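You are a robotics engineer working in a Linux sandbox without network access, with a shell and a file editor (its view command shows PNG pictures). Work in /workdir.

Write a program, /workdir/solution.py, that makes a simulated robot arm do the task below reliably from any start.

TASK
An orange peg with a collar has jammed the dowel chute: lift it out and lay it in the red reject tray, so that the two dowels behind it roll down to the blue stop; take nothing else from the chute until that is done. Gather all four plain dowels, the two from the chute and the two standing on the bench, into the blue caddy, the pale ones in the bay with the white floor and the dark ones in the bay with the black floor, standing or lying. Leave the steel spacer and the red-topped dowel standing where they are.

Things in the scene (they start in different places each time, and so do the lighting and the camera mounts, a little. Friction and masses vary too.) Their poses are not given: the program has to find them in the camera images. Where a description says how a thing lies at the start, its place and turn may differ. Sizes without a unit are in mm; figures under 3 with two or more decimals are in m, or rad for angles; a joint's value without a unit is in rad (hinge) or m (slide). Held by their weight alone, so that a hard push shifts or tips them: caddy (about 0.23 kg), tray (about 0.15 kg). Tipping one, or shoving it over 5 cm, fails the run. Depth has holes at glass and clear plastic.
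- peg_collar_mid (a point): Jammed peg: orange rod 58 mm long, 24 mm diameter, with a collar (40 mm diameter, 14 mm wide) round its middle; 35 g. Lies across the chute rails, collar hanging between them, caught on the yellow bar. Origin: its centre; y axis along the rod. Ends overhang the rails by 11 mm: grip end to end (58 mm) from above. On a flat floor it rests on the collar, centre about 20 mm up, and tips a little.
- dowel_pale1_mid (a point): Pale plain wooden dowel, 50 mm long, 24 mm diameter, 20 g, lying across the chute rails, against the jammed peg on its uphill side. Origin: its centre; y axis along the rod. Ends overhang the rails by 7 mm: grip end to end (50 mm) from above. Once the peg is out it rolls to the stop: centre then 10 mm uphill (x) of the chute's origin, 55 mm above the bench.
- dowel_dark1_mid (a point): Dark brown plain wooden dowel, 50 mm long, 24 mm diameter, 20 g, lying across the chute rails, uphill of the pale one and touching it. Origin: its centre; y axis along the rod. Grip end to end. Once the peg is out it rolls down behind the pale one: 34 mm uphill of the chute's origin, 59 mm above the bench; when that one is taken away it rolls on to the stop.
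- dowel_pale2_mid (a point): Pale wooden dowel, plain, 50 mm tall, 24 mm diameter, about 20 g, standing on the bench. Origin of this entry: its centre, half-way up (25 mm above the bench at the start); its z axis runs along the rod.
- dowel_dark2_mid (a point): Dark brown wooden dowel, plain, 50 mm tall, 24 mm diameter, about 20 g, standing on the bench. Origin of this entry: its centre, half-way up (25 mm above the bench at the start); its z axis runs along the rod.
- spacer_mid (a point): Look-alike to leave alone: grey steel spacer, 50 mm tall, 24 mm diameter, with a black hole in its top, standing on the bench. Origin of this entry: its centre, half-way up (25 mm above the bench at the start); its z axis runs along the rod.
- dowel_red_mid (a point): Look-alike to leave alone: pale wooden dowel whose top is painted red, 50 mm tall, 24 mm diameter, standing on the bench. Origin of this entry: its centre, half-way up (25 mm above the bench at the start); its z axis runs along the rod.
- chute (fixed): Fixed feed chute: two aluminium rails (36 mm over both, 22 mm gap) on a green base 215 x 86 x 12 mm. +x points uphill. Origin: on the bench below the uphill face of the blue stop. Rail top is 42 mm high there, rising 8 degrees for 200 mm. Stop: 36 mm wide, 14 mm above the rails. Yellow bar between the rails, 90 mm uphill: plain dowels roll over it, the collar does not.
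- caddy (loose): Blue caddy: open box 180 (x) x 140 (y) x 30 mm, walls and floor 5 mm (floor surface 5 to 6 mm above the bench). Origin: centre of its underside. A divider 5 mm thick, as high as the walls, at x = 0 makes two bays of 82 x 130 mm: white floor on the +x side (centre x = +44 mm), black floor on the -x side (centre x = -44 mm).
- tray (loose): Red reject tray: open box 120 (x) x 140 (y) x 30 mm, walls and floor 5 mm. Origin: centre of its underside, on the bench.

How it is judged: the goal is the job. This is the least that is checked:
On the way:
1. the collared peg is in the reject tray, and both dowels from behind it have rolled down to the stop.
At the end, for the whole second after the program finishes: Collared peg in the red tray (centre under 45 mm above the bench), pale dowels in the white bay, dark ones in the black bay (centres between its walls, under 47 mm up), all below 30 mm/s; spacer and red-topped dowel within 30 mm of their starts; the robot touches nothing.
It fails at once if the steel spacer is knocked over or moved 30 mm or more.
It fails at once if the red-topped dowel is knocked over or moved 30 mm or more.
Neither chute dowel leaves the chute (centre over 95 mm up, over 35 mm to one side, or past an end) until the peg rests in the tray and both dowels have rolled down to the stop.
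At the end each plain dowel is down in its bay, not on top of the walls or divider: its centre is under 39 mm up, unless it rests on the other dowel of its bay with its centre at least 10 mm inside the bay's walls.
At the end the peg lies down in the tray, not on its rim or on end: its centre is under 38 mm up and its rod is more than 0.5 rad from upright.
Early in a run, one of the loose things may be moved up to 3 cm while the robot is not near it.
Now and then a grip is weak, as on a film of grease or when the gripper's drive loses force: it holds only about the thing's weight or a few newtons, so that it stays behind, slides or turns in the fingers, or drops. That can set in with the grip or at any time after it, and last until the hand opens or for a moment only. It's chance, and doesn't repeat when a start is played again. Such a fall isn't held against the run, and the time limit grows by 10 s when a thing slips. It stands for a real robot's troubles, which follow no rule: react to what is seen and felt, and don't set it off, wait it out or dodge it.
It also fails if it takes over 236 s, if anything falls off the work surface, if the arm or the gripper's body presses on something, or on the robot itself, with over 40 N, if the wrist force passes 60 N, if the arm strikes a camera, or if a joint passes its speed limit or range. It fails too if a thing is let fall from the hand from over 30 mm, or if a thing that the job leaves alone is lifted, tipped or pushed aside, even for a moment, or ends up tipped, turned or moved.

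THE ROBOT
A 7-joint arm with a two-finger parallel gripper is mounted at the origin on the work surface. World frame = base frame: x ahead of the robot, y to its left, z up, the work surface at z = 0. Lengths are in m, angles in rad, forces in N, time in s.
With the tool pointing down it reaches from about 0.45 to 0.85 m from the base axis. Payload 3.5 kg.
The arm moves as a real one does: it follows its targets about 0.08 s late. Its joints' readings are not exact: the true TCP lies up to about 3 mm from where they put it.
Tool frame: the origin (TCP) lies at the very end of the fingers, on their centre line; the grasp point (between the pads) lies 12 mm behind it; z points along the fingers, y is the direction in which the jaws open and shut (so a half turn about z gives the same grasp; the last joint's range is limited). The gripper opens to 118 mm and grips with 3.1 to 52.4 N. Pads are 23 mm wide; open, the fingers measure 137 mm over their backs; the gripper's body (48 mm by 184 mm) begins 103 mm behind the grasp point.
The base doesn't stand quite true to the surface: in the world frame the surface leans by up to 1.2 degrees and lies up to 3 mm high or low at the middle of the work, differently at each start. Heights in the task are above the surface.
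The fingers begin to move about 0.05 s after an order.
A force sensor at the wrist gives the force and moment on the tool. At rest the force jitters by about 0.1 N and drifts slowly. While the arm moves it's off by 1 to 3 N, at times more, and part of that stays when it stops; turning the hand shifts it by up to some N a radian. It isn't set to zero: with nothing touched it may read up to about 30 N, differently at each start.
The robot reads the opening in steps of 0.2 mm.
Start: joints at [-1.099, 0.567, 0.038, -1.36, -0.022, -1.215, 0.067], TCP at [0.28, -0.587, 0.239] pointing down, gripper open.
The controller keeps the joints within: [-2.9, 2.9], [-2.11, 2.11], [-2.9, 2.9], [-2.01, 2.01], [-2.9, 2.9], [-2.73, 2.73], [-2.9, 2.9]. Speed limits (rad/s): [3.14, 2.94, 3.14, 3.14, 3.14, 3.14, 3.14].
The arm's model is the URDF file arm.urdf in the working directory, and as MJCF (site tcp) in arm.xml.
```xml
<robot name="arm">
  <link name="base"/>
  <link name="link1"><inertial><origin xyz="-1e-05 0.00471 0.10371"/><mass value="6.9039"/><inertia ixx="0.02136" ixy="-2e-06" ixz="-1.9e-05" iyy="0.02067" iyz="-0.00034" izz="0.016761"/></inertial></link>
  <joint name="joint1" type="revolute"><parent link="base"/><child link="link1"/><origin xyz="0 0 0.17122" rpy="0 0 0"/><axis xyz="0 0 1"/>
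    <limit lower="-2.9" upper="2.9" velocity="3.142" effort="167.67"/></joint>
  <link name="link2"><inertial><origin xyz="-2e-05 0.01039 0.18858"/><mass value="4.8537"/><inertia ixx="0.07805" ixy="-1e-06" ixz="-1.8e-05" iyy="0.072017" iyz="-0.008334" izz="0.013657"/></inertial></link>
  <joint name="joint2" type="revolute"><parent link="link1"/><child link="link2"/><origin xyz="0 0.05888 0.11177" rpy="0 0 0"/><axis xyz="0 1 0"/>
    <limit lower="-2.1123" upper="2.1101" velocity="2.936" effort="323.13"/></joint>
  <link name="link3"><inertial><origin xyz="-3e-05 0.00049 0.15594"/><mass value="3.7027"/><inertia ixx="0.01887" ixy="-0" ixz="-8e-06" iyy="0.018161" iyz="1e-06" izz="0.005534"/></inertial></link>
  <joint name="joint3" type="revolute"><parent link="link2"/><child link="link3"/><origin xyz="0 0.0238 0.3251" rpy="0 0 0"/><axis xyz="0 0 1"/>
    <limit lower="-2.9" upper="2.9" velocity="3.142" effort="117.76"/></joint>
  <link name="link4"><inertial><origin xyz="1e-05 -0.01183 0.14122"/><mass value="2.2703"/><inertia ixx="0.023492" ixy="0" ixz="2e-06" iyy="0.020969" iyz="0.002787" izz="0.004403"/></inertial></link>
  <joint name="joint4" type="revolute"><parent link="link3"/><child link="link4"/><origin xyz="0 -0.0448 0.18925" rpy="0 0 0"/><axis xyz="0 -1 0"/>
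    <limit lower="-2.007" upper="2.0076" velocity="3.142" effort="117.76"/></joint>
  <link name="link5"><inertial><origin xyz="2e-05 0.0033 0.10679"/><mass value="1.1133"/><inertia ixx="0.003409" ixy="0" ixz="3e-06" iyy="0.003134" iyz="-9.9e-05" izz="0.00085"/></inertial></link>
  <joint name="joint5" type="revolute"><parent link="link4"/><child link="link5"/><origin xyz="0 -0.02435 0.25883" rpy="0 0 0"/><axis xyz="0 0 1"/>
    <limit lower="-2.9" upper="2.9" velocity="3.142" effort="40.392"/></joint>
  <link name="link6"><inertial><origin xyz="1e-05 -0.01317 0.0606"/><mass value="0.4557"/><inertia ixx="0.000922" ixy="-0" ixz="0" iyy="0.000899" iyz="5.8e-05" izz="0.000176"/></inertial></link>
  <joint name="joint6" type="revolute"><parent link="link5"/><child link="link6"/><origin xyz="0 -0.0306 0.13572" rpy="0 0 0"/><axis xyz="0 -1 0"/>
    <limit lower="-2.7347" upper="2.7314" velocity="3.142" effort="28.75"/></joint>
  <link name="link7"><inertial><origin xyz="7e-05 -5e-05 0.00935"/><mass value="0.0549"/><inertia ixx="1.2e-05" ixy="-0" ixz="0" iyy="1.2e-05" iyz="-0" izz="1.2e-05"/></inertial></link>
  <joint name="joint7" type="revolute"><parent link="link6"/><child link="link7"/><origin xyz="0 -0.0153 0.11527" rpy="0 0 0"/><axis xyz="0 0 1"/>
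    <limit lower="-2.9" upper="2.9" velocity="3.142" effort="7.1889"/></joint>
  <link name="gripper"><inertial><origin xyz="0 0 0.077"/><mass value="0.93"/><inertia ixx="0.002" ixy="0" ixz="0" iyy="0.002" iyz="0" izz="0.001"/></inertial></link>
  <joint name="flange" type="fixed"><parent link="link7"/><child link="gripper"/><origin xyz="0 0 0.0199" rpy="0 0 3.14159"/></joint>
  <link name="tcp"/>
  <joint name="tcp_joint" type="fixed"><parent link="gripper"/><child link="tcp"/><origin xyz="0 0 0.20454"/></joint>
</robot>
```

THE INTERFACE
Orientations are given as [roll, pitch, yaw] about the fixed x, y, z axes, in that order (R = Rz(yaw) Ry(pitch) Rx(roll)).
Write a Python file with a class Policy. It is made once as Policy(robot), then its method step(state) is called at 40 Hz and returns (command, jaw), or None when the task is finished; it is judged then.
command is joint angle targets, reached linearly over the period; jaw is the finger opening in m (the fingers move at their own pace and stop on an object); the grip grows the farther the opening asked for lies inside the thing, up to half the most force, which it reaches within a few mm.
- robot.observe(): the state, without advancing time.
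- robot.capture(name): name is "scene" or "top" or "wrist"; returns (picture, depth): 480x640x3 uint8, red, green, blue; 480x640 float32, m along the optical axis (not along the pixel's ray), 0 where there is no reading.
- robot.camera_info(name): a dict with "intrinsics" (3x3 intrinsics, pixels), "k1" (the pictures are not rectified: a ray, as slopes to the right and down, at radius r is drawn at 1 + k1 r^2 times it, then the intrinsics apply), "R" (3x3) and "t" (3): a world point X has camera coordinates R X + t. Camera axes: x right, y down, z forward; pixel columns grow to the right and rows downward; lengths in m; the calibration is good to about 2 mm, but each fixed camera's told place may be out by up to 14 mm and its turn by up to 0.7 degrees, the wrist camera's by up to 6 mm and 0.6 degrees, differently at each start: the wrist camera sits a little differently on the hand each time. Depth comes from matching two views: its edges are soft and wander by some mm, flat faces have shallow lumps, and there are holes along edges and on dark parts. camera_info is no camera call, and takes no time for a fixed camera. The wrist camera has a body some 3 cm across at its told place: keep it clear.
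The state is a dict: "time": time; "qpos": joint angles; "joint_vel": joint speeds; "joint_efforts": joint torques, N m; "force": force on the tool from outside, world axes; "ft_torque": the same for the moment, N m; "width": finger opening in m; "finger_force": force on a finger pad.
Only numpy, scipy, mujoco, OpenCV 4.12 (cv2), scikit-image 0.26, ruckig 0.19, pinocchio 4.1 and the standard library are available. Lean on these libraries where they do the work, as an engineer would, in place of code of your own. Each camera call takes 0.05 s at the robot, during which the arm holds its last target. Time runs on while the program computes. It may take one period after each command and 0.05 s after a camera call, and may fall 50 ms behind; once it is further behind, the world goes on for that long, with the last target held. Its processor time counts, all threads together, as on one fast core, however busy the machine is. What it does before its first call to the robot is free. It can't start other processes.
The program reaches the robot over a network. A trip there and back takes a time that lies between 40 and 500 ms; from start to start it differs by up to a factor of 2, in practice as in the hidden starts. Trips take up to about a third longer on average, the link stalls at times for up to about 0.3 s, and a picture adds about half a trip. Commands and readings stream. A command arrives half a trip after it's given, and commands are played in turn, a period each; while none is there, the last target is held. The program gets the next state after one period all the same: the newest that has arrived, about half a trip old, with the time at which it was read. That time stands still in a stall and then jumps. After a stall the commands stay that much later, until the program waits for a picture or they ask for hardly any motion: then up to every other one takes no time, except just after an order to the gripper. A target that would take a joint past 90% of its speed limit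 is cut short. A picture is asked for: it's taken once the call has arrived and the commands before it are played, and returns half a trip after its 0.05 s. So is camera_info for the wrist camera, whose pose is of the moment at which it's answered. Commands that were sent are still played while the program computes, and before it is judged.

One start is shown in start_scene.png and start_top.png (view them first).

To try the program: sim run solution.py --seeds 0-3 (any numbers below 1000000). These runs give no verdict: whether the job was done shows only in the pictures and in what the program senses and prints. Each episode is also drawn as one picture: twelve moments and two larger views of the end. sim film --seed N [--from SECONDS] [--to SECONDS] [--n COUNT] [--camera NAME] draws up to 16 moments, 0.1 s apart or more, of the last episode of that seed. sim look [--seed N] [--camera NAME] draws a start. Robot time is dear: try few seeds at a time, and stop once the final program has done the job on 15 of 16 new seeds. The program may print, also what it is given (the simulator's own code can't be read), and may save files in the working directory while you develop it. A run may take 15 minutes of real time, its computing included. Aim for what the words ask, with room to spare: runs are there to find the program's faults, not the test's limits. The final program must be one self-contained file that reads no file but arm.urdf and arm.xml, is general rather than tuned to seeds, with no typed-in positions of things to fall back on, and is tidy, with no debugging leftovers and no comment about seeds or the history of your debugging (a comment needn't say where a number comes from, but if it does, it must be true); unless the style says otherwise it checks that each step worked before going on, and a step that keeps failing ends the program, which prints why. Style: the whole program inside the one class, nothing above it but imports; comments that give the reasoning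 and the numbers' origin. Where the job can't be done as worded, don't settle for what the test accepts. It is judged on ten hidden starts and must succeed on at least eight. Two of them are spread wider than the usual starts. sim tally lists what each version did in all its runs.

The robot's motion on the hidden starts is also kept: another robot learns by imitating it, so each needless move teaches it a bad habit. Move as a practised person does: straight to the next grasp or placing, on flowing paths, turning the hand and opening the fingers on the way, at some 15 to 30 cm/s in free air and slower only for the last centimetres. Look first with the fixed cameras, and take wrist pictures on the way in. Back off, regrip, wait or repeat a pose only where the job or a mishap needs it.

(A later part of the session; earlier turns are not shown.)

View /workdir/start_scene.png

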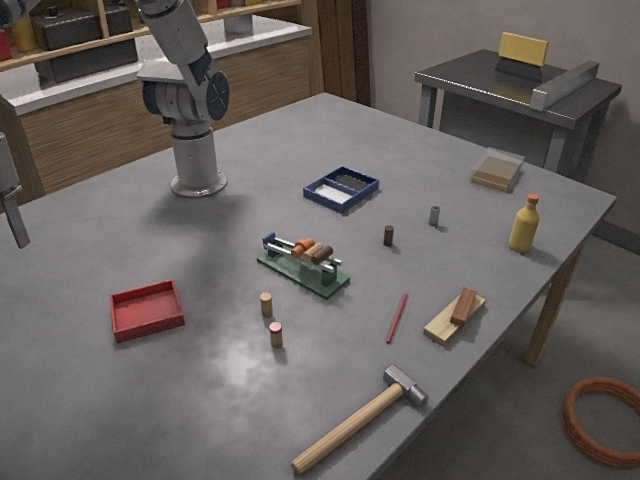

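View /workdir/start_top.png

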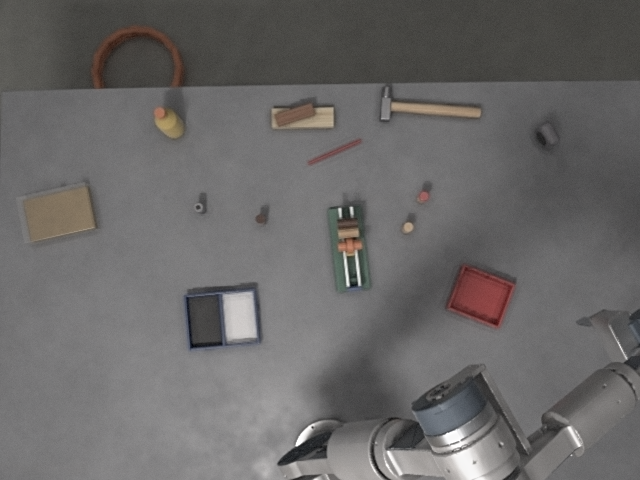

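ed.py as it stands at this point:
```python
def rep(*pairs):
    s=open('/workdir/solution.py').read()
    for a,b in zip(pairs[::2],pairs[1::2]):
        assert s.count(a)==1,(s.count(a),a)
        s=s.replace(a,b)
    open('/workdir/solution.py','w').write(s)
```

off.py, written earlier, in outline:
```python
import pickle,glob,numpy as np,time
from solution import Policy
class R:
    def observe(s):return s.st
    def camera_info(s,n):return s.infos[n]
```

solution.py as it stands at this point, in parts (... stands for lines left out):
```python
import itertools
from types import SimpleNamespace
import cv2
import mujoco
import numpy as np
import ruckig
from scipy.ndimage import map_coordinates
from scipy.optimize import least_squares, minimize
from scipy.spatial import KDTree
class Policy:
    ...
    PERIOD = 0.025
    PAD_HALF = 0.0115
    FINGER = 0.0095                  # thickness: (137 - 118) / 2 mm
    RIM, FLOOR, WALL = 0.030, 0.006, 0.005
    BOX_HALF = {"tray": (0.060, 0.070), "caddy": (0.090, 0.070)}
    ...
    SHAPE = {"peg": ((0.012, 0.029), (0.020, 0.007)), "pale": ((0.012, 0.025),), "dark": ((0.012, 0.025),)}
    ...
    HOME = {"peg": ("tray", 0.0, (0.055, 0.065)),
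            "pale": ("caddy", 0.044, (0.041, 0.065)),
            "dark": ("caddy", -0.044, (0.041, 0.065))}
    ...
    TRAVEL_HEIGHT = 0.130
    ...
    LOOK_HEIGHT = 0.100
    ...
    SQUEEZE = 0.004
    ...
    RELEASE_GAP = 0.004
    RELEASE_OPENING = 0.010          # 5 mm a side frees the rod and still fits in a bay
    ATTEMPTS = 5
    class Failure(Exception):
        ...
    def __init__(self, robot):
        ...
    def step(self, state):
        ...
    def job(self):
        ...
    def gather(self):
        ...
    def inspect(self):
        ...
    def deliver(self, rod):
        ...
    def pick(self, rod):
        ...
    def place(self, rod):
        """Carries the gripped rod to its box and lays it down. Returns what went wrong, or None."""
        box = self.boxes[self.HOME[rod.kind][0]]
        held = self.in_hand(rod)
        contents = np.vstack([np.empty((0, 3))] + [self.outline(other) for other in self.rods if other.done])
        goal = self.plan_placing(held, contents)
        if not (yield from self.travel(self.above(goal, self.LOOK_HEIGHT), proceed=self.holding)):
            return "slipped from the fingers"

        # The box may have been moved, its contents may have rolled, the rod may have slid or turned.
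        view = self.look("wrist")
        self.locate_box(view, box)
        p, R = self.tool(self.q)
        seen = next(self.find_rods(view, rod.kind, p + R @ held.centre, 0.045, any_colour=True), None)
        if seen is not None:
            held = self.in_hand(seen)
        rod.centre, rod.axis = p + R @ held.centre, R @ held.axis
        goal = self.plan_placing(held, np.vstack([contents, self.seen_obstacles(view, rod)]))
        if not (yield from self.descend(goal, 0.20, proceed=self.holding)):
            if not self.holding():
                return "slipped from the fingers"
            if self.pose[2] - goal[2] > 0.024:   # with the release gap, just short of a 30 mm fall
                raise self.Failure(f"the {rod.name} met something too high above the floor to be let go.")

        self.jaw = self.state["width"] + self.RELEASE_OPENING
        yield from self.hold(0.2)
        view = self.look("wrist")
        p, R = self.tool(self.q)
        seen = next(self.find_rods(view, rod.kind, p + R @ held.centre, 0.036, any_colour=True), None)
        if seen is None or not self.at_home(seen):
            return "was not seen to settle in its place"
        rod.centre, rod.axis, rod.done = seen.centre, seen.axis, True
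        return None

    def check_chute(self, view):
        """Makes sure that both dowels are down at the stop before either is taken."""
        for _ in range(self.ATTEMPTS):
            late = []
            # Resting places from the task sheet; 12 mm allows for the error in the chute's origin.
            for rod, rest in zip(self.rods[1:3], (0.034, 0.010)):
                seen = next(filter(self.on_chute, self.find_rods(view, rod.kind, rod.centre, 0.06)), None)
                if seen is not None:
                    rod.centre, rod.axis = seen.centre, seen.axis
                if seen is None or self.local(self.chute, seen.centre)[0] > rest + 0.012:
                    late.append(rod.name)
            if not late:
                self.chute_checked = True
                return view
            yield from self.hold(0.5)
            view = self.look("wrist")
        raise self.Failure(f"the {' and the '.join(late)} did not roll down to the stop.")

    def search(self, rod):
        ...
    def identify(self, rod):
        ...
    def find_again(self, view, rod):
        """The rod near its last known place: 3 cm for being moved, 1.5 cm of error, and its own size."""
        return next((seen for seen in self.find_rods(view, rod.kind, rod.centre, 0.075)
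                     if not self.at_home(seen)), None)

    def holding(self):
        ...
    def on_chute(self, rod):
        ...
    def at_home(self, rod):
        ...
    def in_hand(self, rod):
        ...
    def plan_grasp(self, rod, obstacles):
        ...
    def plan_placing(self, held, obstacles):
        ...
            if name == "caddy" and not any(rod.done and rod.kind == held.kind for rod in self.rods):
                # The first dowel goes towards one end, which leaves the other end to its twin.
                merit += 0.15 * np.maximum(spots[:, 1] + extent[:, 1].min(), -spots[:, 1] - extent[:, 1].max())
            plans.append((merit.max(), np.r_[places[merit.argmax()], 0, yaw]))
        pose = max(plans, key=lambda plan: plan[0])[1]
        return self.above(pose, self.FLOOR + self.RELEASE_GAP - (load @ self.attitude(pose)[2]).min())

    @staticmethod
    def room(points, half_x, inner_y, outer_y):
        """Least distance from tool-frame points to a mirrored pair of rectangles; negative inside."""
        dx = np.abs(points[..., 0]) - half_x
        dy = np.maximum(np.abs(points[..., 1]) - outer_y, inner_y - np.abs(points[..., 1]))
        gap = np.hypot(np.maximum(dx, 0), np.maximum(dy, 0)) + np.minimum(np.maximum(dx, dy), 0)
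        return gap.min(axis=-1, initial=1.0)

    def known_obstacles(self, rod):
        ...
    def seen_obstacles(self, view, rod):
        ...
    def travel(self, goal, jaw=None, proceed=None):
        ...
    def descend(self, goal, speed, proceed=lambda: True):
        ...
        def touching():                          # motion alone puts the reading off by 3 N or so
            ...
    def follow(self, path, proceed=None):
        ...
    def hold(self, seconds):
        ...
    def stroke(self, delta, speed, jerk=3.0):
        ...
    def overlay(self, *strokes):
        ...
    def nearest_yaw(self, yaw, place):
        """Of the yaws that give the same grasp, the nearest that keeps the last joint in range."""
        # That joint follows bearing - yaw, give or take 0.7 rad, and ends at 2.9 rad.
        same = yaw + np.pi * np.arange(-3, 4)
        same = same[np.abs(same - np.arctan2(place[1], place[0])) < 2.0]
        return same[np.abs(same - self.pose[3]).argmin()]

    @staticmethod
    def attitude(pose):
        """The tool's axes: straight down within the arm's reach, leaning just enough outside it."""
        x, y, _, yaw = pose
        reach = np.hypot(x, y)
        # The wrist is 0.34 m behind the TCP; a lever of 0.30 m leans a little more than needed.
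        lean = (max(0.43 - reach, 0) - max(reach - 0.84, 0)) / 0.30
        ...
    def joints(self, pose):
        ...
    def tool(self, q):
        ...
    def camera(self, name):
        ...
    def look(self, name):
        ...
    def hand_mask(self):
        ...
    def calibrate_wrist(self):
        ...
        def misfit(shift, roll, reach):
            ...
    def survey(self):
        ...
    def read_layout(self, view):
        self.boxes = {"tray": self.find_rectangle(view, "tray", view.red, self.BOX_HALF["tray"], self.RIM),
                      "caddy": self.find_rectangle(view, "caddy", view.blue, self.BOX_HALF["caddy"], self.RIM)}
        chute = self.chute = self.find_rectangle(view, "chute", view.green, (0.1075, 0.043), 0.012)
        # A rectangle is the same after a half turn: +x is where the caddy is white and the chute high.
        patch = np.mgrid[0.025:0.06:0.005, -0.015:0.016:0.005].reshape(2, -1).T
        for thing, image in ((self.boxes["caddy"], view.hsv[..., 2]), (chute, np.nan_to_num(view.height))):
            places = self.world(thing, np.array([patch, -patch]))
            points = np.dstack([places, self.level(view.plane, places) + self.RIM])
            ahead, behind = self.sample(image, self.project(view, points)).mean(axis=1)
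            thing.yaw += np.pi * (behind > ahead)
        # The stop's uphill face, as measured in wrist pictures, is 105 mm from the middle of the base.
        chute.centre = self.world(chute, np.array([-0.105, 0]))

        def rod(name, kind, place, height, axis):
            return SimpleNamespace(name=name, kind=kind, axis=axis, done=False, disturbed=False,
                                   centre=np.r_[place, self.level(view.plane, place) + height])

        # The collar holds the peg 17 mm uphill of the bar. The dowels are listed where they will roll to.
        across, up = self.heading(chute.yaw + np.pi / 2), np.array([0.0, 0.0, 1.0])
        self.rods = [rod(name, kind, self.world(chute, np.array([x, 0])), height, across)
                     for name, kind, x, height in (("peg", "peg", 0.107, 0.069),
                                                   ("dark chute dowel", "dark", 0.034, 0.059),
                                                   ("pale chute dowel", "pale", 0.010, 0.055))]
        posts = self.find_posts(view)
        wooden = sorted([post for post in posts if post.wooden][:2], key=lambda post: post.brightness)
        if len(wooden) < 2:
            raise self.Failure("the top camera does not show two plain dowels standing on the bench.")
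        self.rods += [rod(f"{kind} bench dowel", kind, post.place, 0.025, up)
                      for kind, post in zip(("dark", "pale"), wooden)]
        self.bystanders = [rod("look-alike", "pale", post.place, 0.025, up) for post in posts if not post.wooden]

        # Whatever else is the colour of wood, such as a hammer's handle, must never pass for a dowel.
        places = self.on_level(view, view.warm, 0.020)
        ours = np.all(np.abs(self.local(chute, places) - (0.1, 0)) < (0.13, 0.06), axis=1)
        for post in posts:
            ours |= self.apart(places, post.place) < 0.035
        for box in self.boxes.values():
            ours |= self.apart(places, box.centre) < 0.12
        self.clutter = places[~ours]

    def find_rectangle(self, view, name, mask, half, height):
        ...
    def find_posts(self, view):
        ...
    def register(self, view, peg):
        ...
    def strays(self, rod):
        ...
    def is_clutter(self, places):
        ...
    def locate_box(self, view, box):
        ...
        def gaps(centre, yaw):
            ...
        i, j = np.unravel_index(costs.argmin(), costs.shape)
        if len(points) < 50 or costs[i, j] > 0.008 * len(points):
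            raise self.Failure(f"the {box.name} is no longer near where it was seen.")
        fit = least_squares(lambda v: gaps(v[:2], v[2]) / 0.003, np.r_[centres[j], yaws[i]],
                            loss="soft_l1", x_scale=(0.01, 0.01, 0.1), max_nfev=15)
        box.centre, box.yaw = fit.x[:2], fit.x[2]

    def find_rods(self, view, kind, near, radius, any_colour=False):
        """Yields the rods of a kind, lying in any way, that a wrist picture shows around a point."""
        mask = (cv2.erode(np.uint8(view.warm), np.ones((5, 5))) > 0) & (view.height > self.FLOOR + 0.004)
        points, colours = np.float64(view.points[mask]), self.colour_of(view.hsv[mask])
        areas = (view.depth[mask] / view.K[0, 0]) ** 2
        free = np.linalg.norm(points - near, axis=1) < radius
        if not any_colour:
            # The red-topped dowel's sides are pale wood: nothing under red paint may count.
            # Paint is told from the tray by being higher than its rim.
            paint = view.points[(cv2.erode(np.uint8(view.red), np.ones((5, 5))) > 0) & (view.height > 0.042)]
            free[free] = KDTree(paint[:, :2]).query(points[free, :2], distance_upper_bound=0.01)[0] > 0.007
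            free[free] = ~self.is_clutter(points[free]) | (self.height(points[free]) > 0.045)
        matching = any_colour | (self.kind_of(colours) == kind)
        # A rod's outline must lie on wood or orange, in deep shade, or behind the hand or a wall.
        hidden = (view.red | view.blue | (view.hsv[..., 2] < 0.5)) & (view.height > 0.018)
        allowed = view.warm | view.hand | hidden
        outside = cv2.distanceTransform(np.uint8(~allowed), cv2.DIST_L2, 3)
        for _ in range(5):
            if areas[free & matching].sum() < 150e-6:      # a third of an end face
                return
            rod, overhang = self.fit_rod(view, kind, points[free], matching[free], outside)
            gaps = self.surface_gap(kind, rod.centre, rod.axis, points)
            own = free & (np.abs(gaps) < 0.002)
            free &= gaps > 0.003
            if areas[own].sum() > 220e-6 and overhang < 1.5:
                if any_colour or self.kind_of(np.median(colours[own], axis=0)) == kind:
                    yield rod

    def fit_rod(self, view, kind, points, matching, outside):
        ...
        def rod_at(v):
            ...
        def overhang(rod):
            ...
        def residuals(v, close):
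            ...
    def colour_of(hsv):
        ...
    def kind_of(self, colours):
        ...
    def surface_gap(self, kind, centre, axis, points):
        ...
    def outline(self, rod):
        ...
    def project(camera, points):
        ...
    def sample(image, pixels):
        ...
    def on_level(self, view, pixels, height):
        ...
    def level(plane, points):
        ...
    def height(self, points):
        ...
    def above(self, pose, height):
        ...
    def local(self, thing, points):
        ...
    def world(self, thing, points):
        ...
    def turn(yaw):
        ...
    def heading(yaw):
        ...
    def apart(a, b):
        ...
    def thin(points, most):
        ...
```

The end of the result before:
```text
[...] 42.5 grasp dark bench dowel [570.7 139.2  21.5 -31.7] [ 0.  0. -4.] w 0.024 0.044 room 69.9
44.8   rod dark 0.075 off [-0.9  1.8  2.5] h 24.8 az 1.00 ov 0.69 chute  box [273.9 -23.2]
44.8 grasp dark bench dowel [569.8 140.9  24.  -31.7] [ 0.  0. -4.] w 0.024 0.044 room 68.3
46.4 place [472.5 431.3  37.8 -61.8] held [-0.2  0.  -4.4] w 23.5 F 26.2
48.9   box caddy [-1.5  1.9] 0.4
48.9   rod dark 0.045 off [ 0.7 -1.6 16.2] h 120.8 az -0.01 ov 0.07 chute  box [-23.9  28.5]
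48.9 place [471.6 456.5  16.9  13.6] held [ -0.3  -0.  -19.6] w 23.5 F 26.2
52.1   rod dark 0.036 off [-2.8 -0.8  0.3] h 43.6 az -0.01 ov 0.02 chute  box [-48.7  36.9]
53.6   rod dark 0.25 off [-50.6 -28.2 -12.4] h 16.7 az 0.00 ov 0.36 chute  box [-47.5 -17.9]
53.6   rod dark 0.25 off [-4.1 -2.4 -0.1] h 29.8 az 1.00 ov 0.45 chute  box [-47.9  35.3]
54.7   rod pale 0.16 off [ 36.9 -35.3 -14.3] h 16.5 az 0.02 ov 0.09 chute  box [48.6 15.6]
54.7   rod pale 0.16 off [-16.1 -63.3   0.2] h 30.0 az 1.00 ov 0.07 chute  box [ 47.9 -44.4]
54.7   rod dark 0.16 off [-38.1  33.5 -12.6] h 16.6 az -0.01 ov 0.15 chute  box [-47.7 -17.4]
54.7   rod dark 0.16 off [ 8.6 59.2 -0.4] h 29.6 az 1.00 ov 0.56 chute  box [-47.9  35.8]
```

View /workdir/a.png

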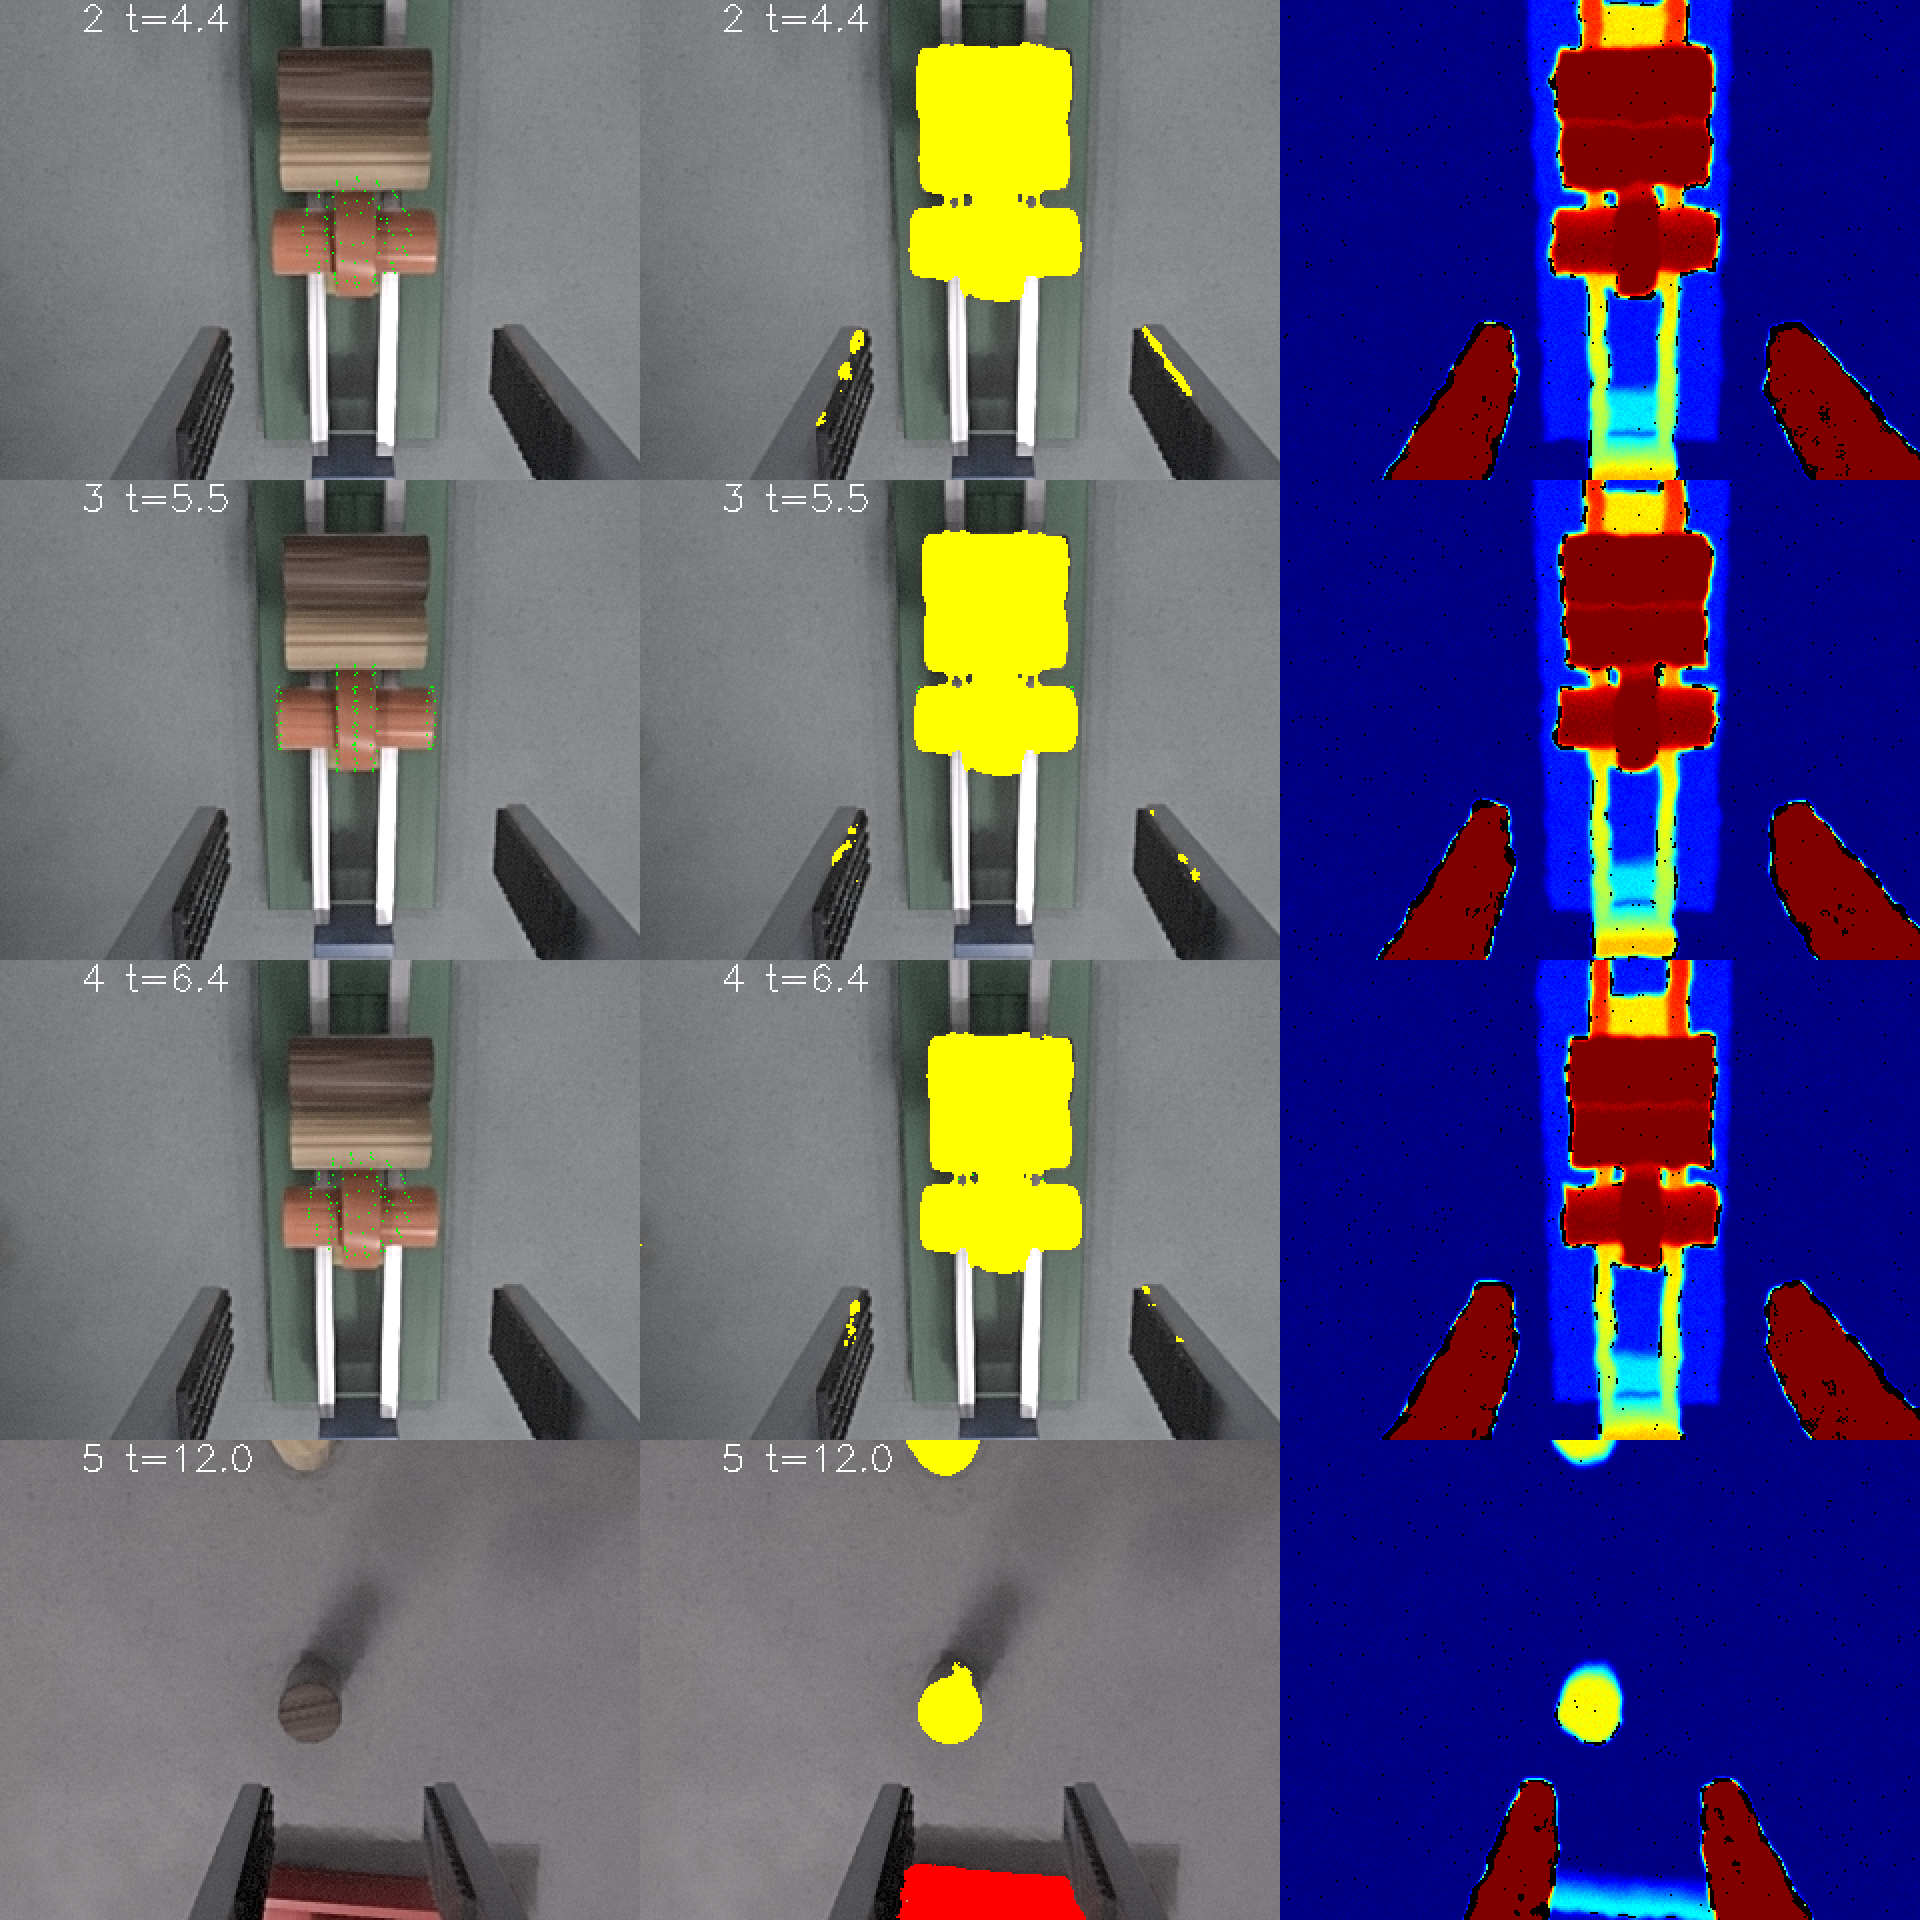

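```bash
cd /workdir; python3 - <<'E'
from ed import rep
s=open('solution.py').read()
a=s.index('    def find_rods(');b=s.index('    @staticmethod\n    def colour_of')
new='''    def find_rods(self, view, kind, near, radius, axis=None, any_colour=False):
        """Yields the rods of a kind that a wrist picture shows around a point, trying `axis` first."""
        # Colour bleeds about 2 pixels past an edge, hence the erosion.
        mask = (cv2.erode(np.uint8(view.warm), np.ones((5, 5))) > 0) & (view.height > self.FLOOR + 0.004)
        points, colours = np.float64(view.points[mask]), self.colour_of(view.hsv[mask])
        areas = (view.depth[mask] / view.K[0, 0]) ** 2
        free = np.linalg.norm(points - near, axis=1) < radius
        if not any_colour:
            # The red-topped dowel's sides are pale wood: nothing under red paint may count.
            # Paint is told from the tray by being higher than its rim.
            paint = view.points[(cv2.erode(np.uint8(view.red), np.ones((5, 5))) > 0) & (view.height > 0.042)]
            free[free] = KDTree(paint[:, :2]).query(points[free, :2], distance_upper_bound=0.01)[0] > 0.007
            free[free] = ~self.is_clutter(points[free])
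        # A rod's outline must lie on wood or orange, on something raised, or behind the hand.
        outside = cv2.distanceTransform(np.uint8(~(view.warm | (view.height > 0.020) | view.hand)), cv2.DIST_L2, 3)
        for _ in range(8):
            if areas[free].sum() < 150e-6:       # a third of an end face
                return
            # Work outwards from `near`, a rod's length at a time, passing over stray points.
            first = np.argsort(np.linalg.norm(points[free] - near, axis=1))[min(40, free.sum() - 1)]
            spread = np.linalg.norm(points - points[free][first], axis=1)
            rod = self.fit_rod(view, kind, points[free & (spread < 0.065)], outside, axis)
            gaps = self.surface_gap(kind, rod.centre, rod.axis, points)
            own = free & (np.abs(gaps) < 0.002)
            free &= (gaps > 0.004) & (rod.sound | (spread > 0.015))
            if rod.sound and areas[own].sum() > 150e-6:
                # The collar identifies the peg; the dowels are told apart by colour.
                if any_colour or kind == "peg" or self.kind_of(np.median(colours[own], axis=0)) == kind:
                    yield rod

    def fit_rod(self, view, kind, points, outside, expected_axis):
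        """The rod among the points that agrees best with the depth picture."""
        def rod_at(v):
            return SimpleNamespace(kind=kind, centre=v[:3], axis=v[3:] / np.linalg.norm(v[3:]))

        def residuals(v, close, upper):
            # Depth counts in mm, the outline in pixels (0.7 mm); the last term keeps the axis a unit long.
            rod = rod_at(v)
            return np.r_[1000 * self.surface_gap(kind, rod.centre, rod.axis, close),
                         self.sample(outside, self.project(view, self.outline(rod)[upper])), v[3:] @ v[3:] - 1]

        # Guesses put the centre one radius behind a seen point or, for a steep rod, half a length under it.
        sparse = self.thin(points, 160)
        seeds = self.thin(points, 70)
        rays = (seeds - view.eye) / np.linalg.norm(seeds - view.eye, axis=1, keepdims=True)
        (_, half), (radius, _) = self.SHAPE[kind][0], self.SHAPE[kind][-1]
        lying = [self.heading(yaw) for yaw in np.radians(range(0, 180, 15))]
        leaning = [self.heading(yaw) * np.cos(pitch) + (0, 0, np.sin(pitch))
                   for pitch in (0.4, 0.9) for yaw in np.radians(range(0, 360, 30))]
        families = [lying, [np.array([0.0, 0.0, 1.0])], leaning]
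        fits = []
        for family in families if expected_axis is None else [[expected_axis]] + families:
            centres = np.vstack([seeds - half * np.sign(axis[2]) * axis if abs(axis[2]) > 0.9 else seeds + radius * rays
                                 for axis in family])
            axes = np.repeat(family, len(seeds), axis=0)
            support = np.maximum(1 - np.abs(self.surface_gap(kind, centres, axes, sparse)) / 0.004, 0).sum(axis=1)
            v = np.r_[centres[support.argmax()], axes[support.argmax()]]
            for reach in (0.008, 0.004):
                close = self.thin(points[self.surface_gap(kind, v[:3], rod_at(v).axis, points) < reach], 250)
                upper = self.outline(rod_at(v))[:, 2] > v[2] - 0.015     # a standing rod's foot lies in shade
                v = least_squares(residuals, v, args=(close, upper), loss="cauchy", f_scale=1.5, ftol=2e-3,
                                  x_scale=[0.003] * 3 + [0.1] * 3, max_nfev=10).x
            rod = rod_at(v)
            agreeing, refuting, whole = self.compare(view, rod)
            # Sound: half an end face of it is seen, and little is seen where it should be in the way.
            rod.score, rod.sound = agreeing - 2 * refuting, agreeing > 220e-6 and refuting < 0.2 * agreeing
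            if rod.sound and rod.score > 0.8 * whole:
                return rod
            fits.append(rod)
        return max(fits, key=lambda rod: rod.score)

    def compare(self, view, rod):
        """Casts the pixels' rays at the rod: the areas where depth agrees, where it passes through, and in all."""
        corners = self.project(view, self.outline(rod))
        (left, top), (right, bottom) = np.int32(np.clip([corners.min(axis=0), corners.max(axis=0)], 0, 640))
        window = np.s_[top:bottom, left:right]
        valid = view.depth[window] > 0
        rays, depth, warm = np.float64(view.rays[window][valid]), view.depth[window][valid], view.warm[window][valid]
        # Split the eye and the rays into parts along and across the axis.
        eye_along, along = (view.eye - rod.centre) @ rod.axis, rays @ rod.axis + 1e-12
        eye_across, across = view.eye - rod.centre - eye_along * rod.axis, rays - np.outer(along, rod.axis)
        a, b = np.sum(across ** 2, axis=1) + 1e-12, across @ eye_across
        expected = np.full(len(rays), np.inf)
        for radius, half in self.SHAPE[rod.kind]:
            # The model is shrunk by 1 mm so that the soft edges of the depth picture don't count.
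            root = np.sqrt(np.maximum(b ** 2 - a * (eye_across @ eye_across - (radius - 0.001) ** 2), 0))
            ends = (np.array([[-1], [1]]) * (half - 0.001) - eye_along) / along
            enter, leave = np.maximum((-b - root) / a, ends.min(axis=0)), np.minimum((root - b) / a, ends.max(axis=0))
            expected = np.where(enter < leave, np.minimum(expected, enter), expected)
        hit = np.isfinite(expected)
        areas = np.where(hit, expected / view.K[0, 0], 0) ** 2
        gaps = self.surface_gap(rod.kind, rod.centre, rod.axis, np.float64(view.points[window][valid]))
        # On the rod's own colour, a reading outside it is just an edge that has wandered.
        through = (depth > expected) & ((gaps < -0.0025) | ((gaps > 0.0025) & ~warm))
        return areas[np.abs(gaps) < 0.0015].sum(), areas[through].sum(), areas.sum()

'''
open('solution.py','w').write(s[:a]+new+s[b:])
rep('p + R @ held.centre, 0.045, any_colour=True','p + R @ held.centre, 0.06, R @ held.axis, True',
'p + R @ held.centre, 0.036, any_colour=True','p + R @ held.centre, 0.045, R @ held.axis, True',
'rod.centre, 0.06))','rod.centre, 0.06, rod.axis))','rod.centre, 0.075)','rod.centre, 0.075, rod.axis)',
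'is 105 mm from the middle','is 100 mm from the middle','[-0.105, 0]','[-0.100, 0]','"peg", 0.107, 0.069','"peg", 0.103, 0.068',
'# The collar holds the peg 17 mm uphill of the bar. The dowels are listed where they will roll to.',"# The collar was measured to hold the peg 13 mm uphill of the bar. The dowels are listed\n        # where the task sheet says they will roll to.")
E
cat > bench.py <<'E'
from off import *
import sys
np.set_printoptions(precision=2)
for f in sys.argv[1:]:
    d=pickle.load(open(f,'rb'));L=d['L'];r=R();r.st=L[1]['state'];r.infos=d['infos'];r.c={l['name']:(l['im'],l['z']) for l in L[:2]}
    p=Policy(r);p.survey();p.calibrate_wrist();print(f);C={};Q=[]
    for i,l in enumerate(L):
        if 'rods' not in l:continue
        r.st=l['state'];p.q=l['q'];r.c['wrist']=(l['im'],l['z']);v=p.look('wrist')
        for k,rad,c,a in l['rods']:
            for ax in (a,None,np.cross(a,[.6,.8,0])/np.linalg.norm(np.cross(a,[.6,.8,0]))):
                t=time.time();o=next((o for o in p.find_rods(v,k,c,.06,ax,True) if p.apart(o.centre,c)<.02),None);t=time.time()-t
                if o is None:print('  MISS',i,k,rad,ax);continue
                g,b,w=p.compare(v,o);Q.append([g*1e6,g/w,b/g,t*1000])
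                if np.linalg.norm(o.centre-c)>.002 or abs(o.axis@a)<.995:print('  diff',i,k,rad,ax is a,(o.centre-c)*1000,o.axis,a,np.array(Q[-1]))
                if ax is a:
                    P=v.points[v.warm].astype(float);C.setdefault(k,[]).append(np.median(p.colour_of(v.hsv[v.warm])[abs(p.surface_gap(k,o.centre,o.axis,P))<.002],0))
    if Q:print('  Q',np.min(Q,0),np.median(Q,0),np.max(Q,0))
    for k in C:print('  ',k,np.min(C[k],0),np.max(C[k],0))
E
export OPENBLAS_NUM_THREADS=1; python3 bench.py d/r54*.pkl
```

```text
d/r5430798622.pkl
  diff 3 peg 0.045 True [ 2.05 -3.14 -1.3 ] [ 0.14 -0.99 -0.01] [ 0.02 -0.99  0.13] [1307.6     0.98    0.     16.29]
  diff 3 peg 0.045 False [ 2.09 -3.25 -1.29] [-0.14  0.99  0.01] [ 0.02 -0.99  0.13] [1312.38    0.98    0.     17.36]
  diff 3 peg 0.045 False [ 2.09 -3.25 -1.29] [-0.14  0.99  0.01] [ 0.02 -0.99  0.13] [1312.38    0.98    0.     32.08]
  diff 10 dark 0.25 True [ 2.52  0.71 -0.19] [-0.02  0.01 -1.  ] [ 0.06 -0.01  1.  ] [476.61   0.9    0.    20.63]
  diff 10 dark 0.25 False [ 2.45  0.31 -0.21] [ 0. -0.  1.] [ 0.06 -0.01  1.  ] [477.43   0.88   0.    28.98]
  diff 10 dark 0.25 False [ 2.45  0.31 -0.21] [ 0. -0.  1.] [ 0.06 -0.01  1.  ] [477.43   0.88   0.    39.36]
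  diff 12 dark 0.25 True [ 2.44  0.35 -0.21] [-0.02 -0.   -1.  ] [0.06 0.03 1.  ] [477.32   0.92   0.    19.14]
  diff 12 dark 0.25 False [ 2.52  0.55 -0.26] [ 0.   -0.02  1.  ] [0.06 0.03 1.  ] [496.9    0.92   0.    23.22]
  diff 12 dark 0.25 False [ 2.52  0.55 -0.26] [ 0.   -0.02  1.  ] [0.06 0.03 1.  ] [496.9    0.92   0.    35.2 ]
  diff 14 dark 0.25 True [ 1.99 -0.52 -0.01] [0.04 0.02 1.  ] [0.   0.02 1.  ] [435.38   0.88   0.01  38.15]
  diff 14 dark 0.25 False [ 1.99 -0.52 -0.01] [0.04 0.02 1.  ] [0.   0.02 1.  ] [435.38   0.88   0.01  25.56]
  diff 14 dark 0.25 False [ 1.99 -0.52 -0.01] [0.04 0.02 1.  ] [0.   0.02 1.  ] [435.38   0.88   0.01  38.16]
  Q [435.38   0.83   0.    11.6 ] [848.34   0.91   0.    29.66] [1313.03    0.98    0.07   82.28]
   peg [18.42  0.47  0.08] [19.98  0.5   0.35]
   dark [19.83  0.16 -0.63] [25.18  0.23 -0.29]
d/r5442074836.pkl
  Q [470.96   0.85   0.    10.36] [976.92   0.97   0.    17.24] [1337.25    0.99    0.01   74.86]
   peg [19.18  0.52  0.25] [19.67  0.54  0.27]
   dark [18.65  0.28 -0.51] [20.21  0.34 -0.31]
   pale [31.87  0.27  0.2 ] [34.01  0.31  0.33]
d/r5448375329.pkl
  diff 3 peg 0.045 True [ 1.45  4.73 -3.9 ] [0.12 0.99 0.02] [0.05 0.96 0.27] [1329.54    0.98    0.     14.77]
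  diff 3 peg 0.045 False [ 1.47  4.82 -3.9 ] [0.12 0.99 0.02] [0.05 0.96 0.27] [1328.32    0.98    0.     19.07]
  diff 3 peg 0.045 False [ 1.47  4.82 -3.9 ] [0.12 0.99 0.02] [0.05 0.96 0.27] [1328.32    0.98    0.     32.04]
  Q [532.91   0.88   0.     9.32] [938.74   0.96   0.    19.6 ] [1340.85    0.99    0.01   61.28]
   peg [19.39  0.52 -0.12] [20.72  0.54  0.17]
   dark [16.8   0.25 -0.81] [18.37  0.31 -0.3 ]
   pale [29.54  0.27 -0.17] [31.43  0.33  0.36]
d/r5451944528.pkl
  diff 2 peg 0.075 True [-1.31  0.78  9.76] [ 0.14  0.99 -0.  ] [ 0.01 -0.02  1.  ] [1301.2     0.96    0.     31.91]
  diff 2 peg 0.075 False [-1.31  0.78  9.76] [ 0.14  0.99 -0.  ] [ 0.01 -0.02  1.  ] [1301.2     0.96    0.     18.67]
  diff 2 peg 0.075 False [-1.31  0.78  9.76] [ 0.14  0.99 -0.  ] [ 0.01 -0.02  1.  ] [1301.2     0.96    0.     35.29]
  diff 4 peg 0.075 True [-1.97  0.13  9.74] [0.14 0.99 0.  ] [ 0.   -0.03  1.  ] [1262.5     0.94    0.     27.7 ]
  diff 4 peg 0.075 False [-1.97  0.13  9.74] [0.14 0.99 0.  ] [ 0.   -0.03  1.  ] [1262.5     0.94    0.     17.75]
  diff 4 peg 0.075 False [-1.97  0.13  9.74] [0.14 0.99 0.  ] [ 0.   -0.03  1.  ] [1262.5     0.94    0.     31.4 ]
  diff 13 dark 0.045 True [-0.93 -1.97 -0.03] [0.45 0.89 0.  ] [ 0.46  0.89 -0.  ] [964.84   0.96   0.01  13.78]
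  diff 14 dark 0.036 True [ 2.67  5.37 -0.03] [0.45 0.89 0.  ] [ 0.46  0.89 -0.01] [965.72   0.96   0.01  13.26]
  diff 14 dark 0.036 False [ 2.67  5.37 -0.03] [0.45 0.89 0.  ] [ 0.46  0.89 -0.01] [965.7    0.96   0.01  17.52]
  diff 14 dark 0.036 False [ 2.67  5.37 -0.03] [0.45 0.89 0.  ] [ 0.46  0.89 -0.01] [965.7    0.96   0.01  27.66]
  diff 16 pale 0.045 False [ 1.21 -1.79  0.02] [-0.55  0.83 -0.  ] [ 0.56 -0.83  0.  ] [981.8    0.97   0.    11.7 ]
  diff 16 pale 0.045 False [ 1.21 -1.79  0.02] [-0.55  0.83 -0.  ] [ 0.56 -0.83  0.  ] [981.8    0.97   0.    24.35]
  diff 19 dark 0.045 True [  3.83  13.96 -13.53] [-0.01  0.01  1.  ] [0.28 0.96 0.01] [627.55   0.93   0.02  33.93]
  diff 19 dark 0.045 False [  3.83  13.96 -13.53] [-0.01  0.01  1.  ] [0.28 0.96 0.01] [627.55   0.93   0.02  23.59]
  diff 19 dark 0.045 False [  3.73  13.68 -13.54] [ 0.01 -0.01 -1.  ] [0.28 0.96 0.01] [627.25   0.93   0.02  12.01]
  diff 21 dark 0.16 True [ -8.37 -16.     0.23] [-0.46 -0.89  0.  ] [-0.5  -0.86  0.02] [813.35   0.79   0.01  49.41]
  diff 21 dark 0.16 False [ -8.38 -16.01   0.23] [-0.46 -0.89  0.  ] [-0.5  -0.86  0.02] [812.7    0.79   0.01  37.83]
  diff 21 dark 0.16 False [ -8.38 -16.01   0.23] [-0.46 -0.89  0.  ] [-0.5  -0.86  0.02] [812.7    0.79   0.01  49.19]
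  Q [242.91   0.3    0.     9.55] [894.36   0.94   0.    24.35] [1314.43    0.98    0.02   92.37]
   peg [15.71  0.48  0.09] [16.14  0.53  0.32]
   pale [26.8   0.26 -0.05] [29.52  0.29  0.29]
   dark [13.78  0.23 -0.91] [17.16  0.27 -0.26]
d/r5470279678.pkl
  diff 3 peg 0.045 True [ 1.62 12.4   5.2 ] [0.07 1.   0.02] [0.21 0.67 0.71] [1300.98    0.97    0.     31.06]
  diff 3 peg 0.045 False [ 1.62 12.4   5.2 ] [0.07 1.   0.02] [0.21 0.67 0.71] [1300.98    0.97    0.     16.64]
  diff 3 peg 0.045 False [ 1.62 12.4   5.2 ] [0.07 1.   0.02] [0.21 0.67 0.71] [1300.98    0.97    0.     28.85]
  diff 13 dark 0.036 True [-1.5  -5.92  0.03] [-0.23 -0.97 -0.02] [-0.25 -0.97 -0.01] [979.53   0.99   0.    15.63]
  diff 13 dark 0.036 False [-1.46 -5.92  0.01] [0.24 0.97 0.02] [-0.25 -0.97 -0.01] [975.54   0.99   0.    16.6 ]
  diff 13 dark 0.036 False [-1.46 -5.92  0.01] [0.24 0.97 0.02] [-0.25 -0.97 -0.01] [975.54   0.99   0.    26.95]
  Q [486.58   0.91   0.     9.91] [964.41   0.97   0.    18.03] [1315.06    0.99    0.     41.17]
   peg [16.86  0.52 -0.11] [17.38  0.55  0.35]
   dark [19.45  0.26 -0.59] [21.72  0.36 -0.35]
   pale [33.49  0.23 -0.31] [34.72  0.3   0.31]
d/r5483888597.pkl
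  diff 17 dark 0.045 True [ -2.04  -0.9  -13.88] [ 0.   -0.02  1.  ] [ 0.64  0.77 -0.01] [622.86   0.95   0.01  37.69]
  diff 17 dark 0.045 False [ -2.04  -0.9  -13.88] [ 0.   -0.02  1.  ] [ 0.64  0.77 -0.01] [622.86   0.95   0.01  27.89]
  diff 17 dark 0.045 False [ -1.9   -0.65 -13.85] [ 0.01 -0.02  1.  ] [ 0.64  0.77 -0.01] [634.66   0.97   0.01  14.19]
  diff 18 dark 0.036 True [ -1.11  -0.36 -13.87] [-0. -0.  1.] [ 0.09  1.   -0.01] [627.21   0.97   0.    39.4 ]
  diff 18 dark 0.036 False [ -1.11  -0.36 -13.87] [-0. -0.  1.] [ 0.09  1.   -0.01] [627.21   0.97   0.    28.46]
  diff 18 dark 0.036 False [ -1.06  -0.3  -13.85] [-0.01  0.01 -1.  ] [ 0.09  1.   -0.01] [624.26   0.98   0.    16.13]
  Q [510.35   0.86   0.    10.77] [943.65   0.96   0.    17.59] [1330.26    0.99    0.02   64.77]
   peg [19.01  0.48  0.13] [19.61  0.49  0.28]
   pale [24.69  0.25 -0.09] [28.31  0.29  0.28]
   dark [13.69  0.14 -0.91] [17.36  0.25 -0.15]
```

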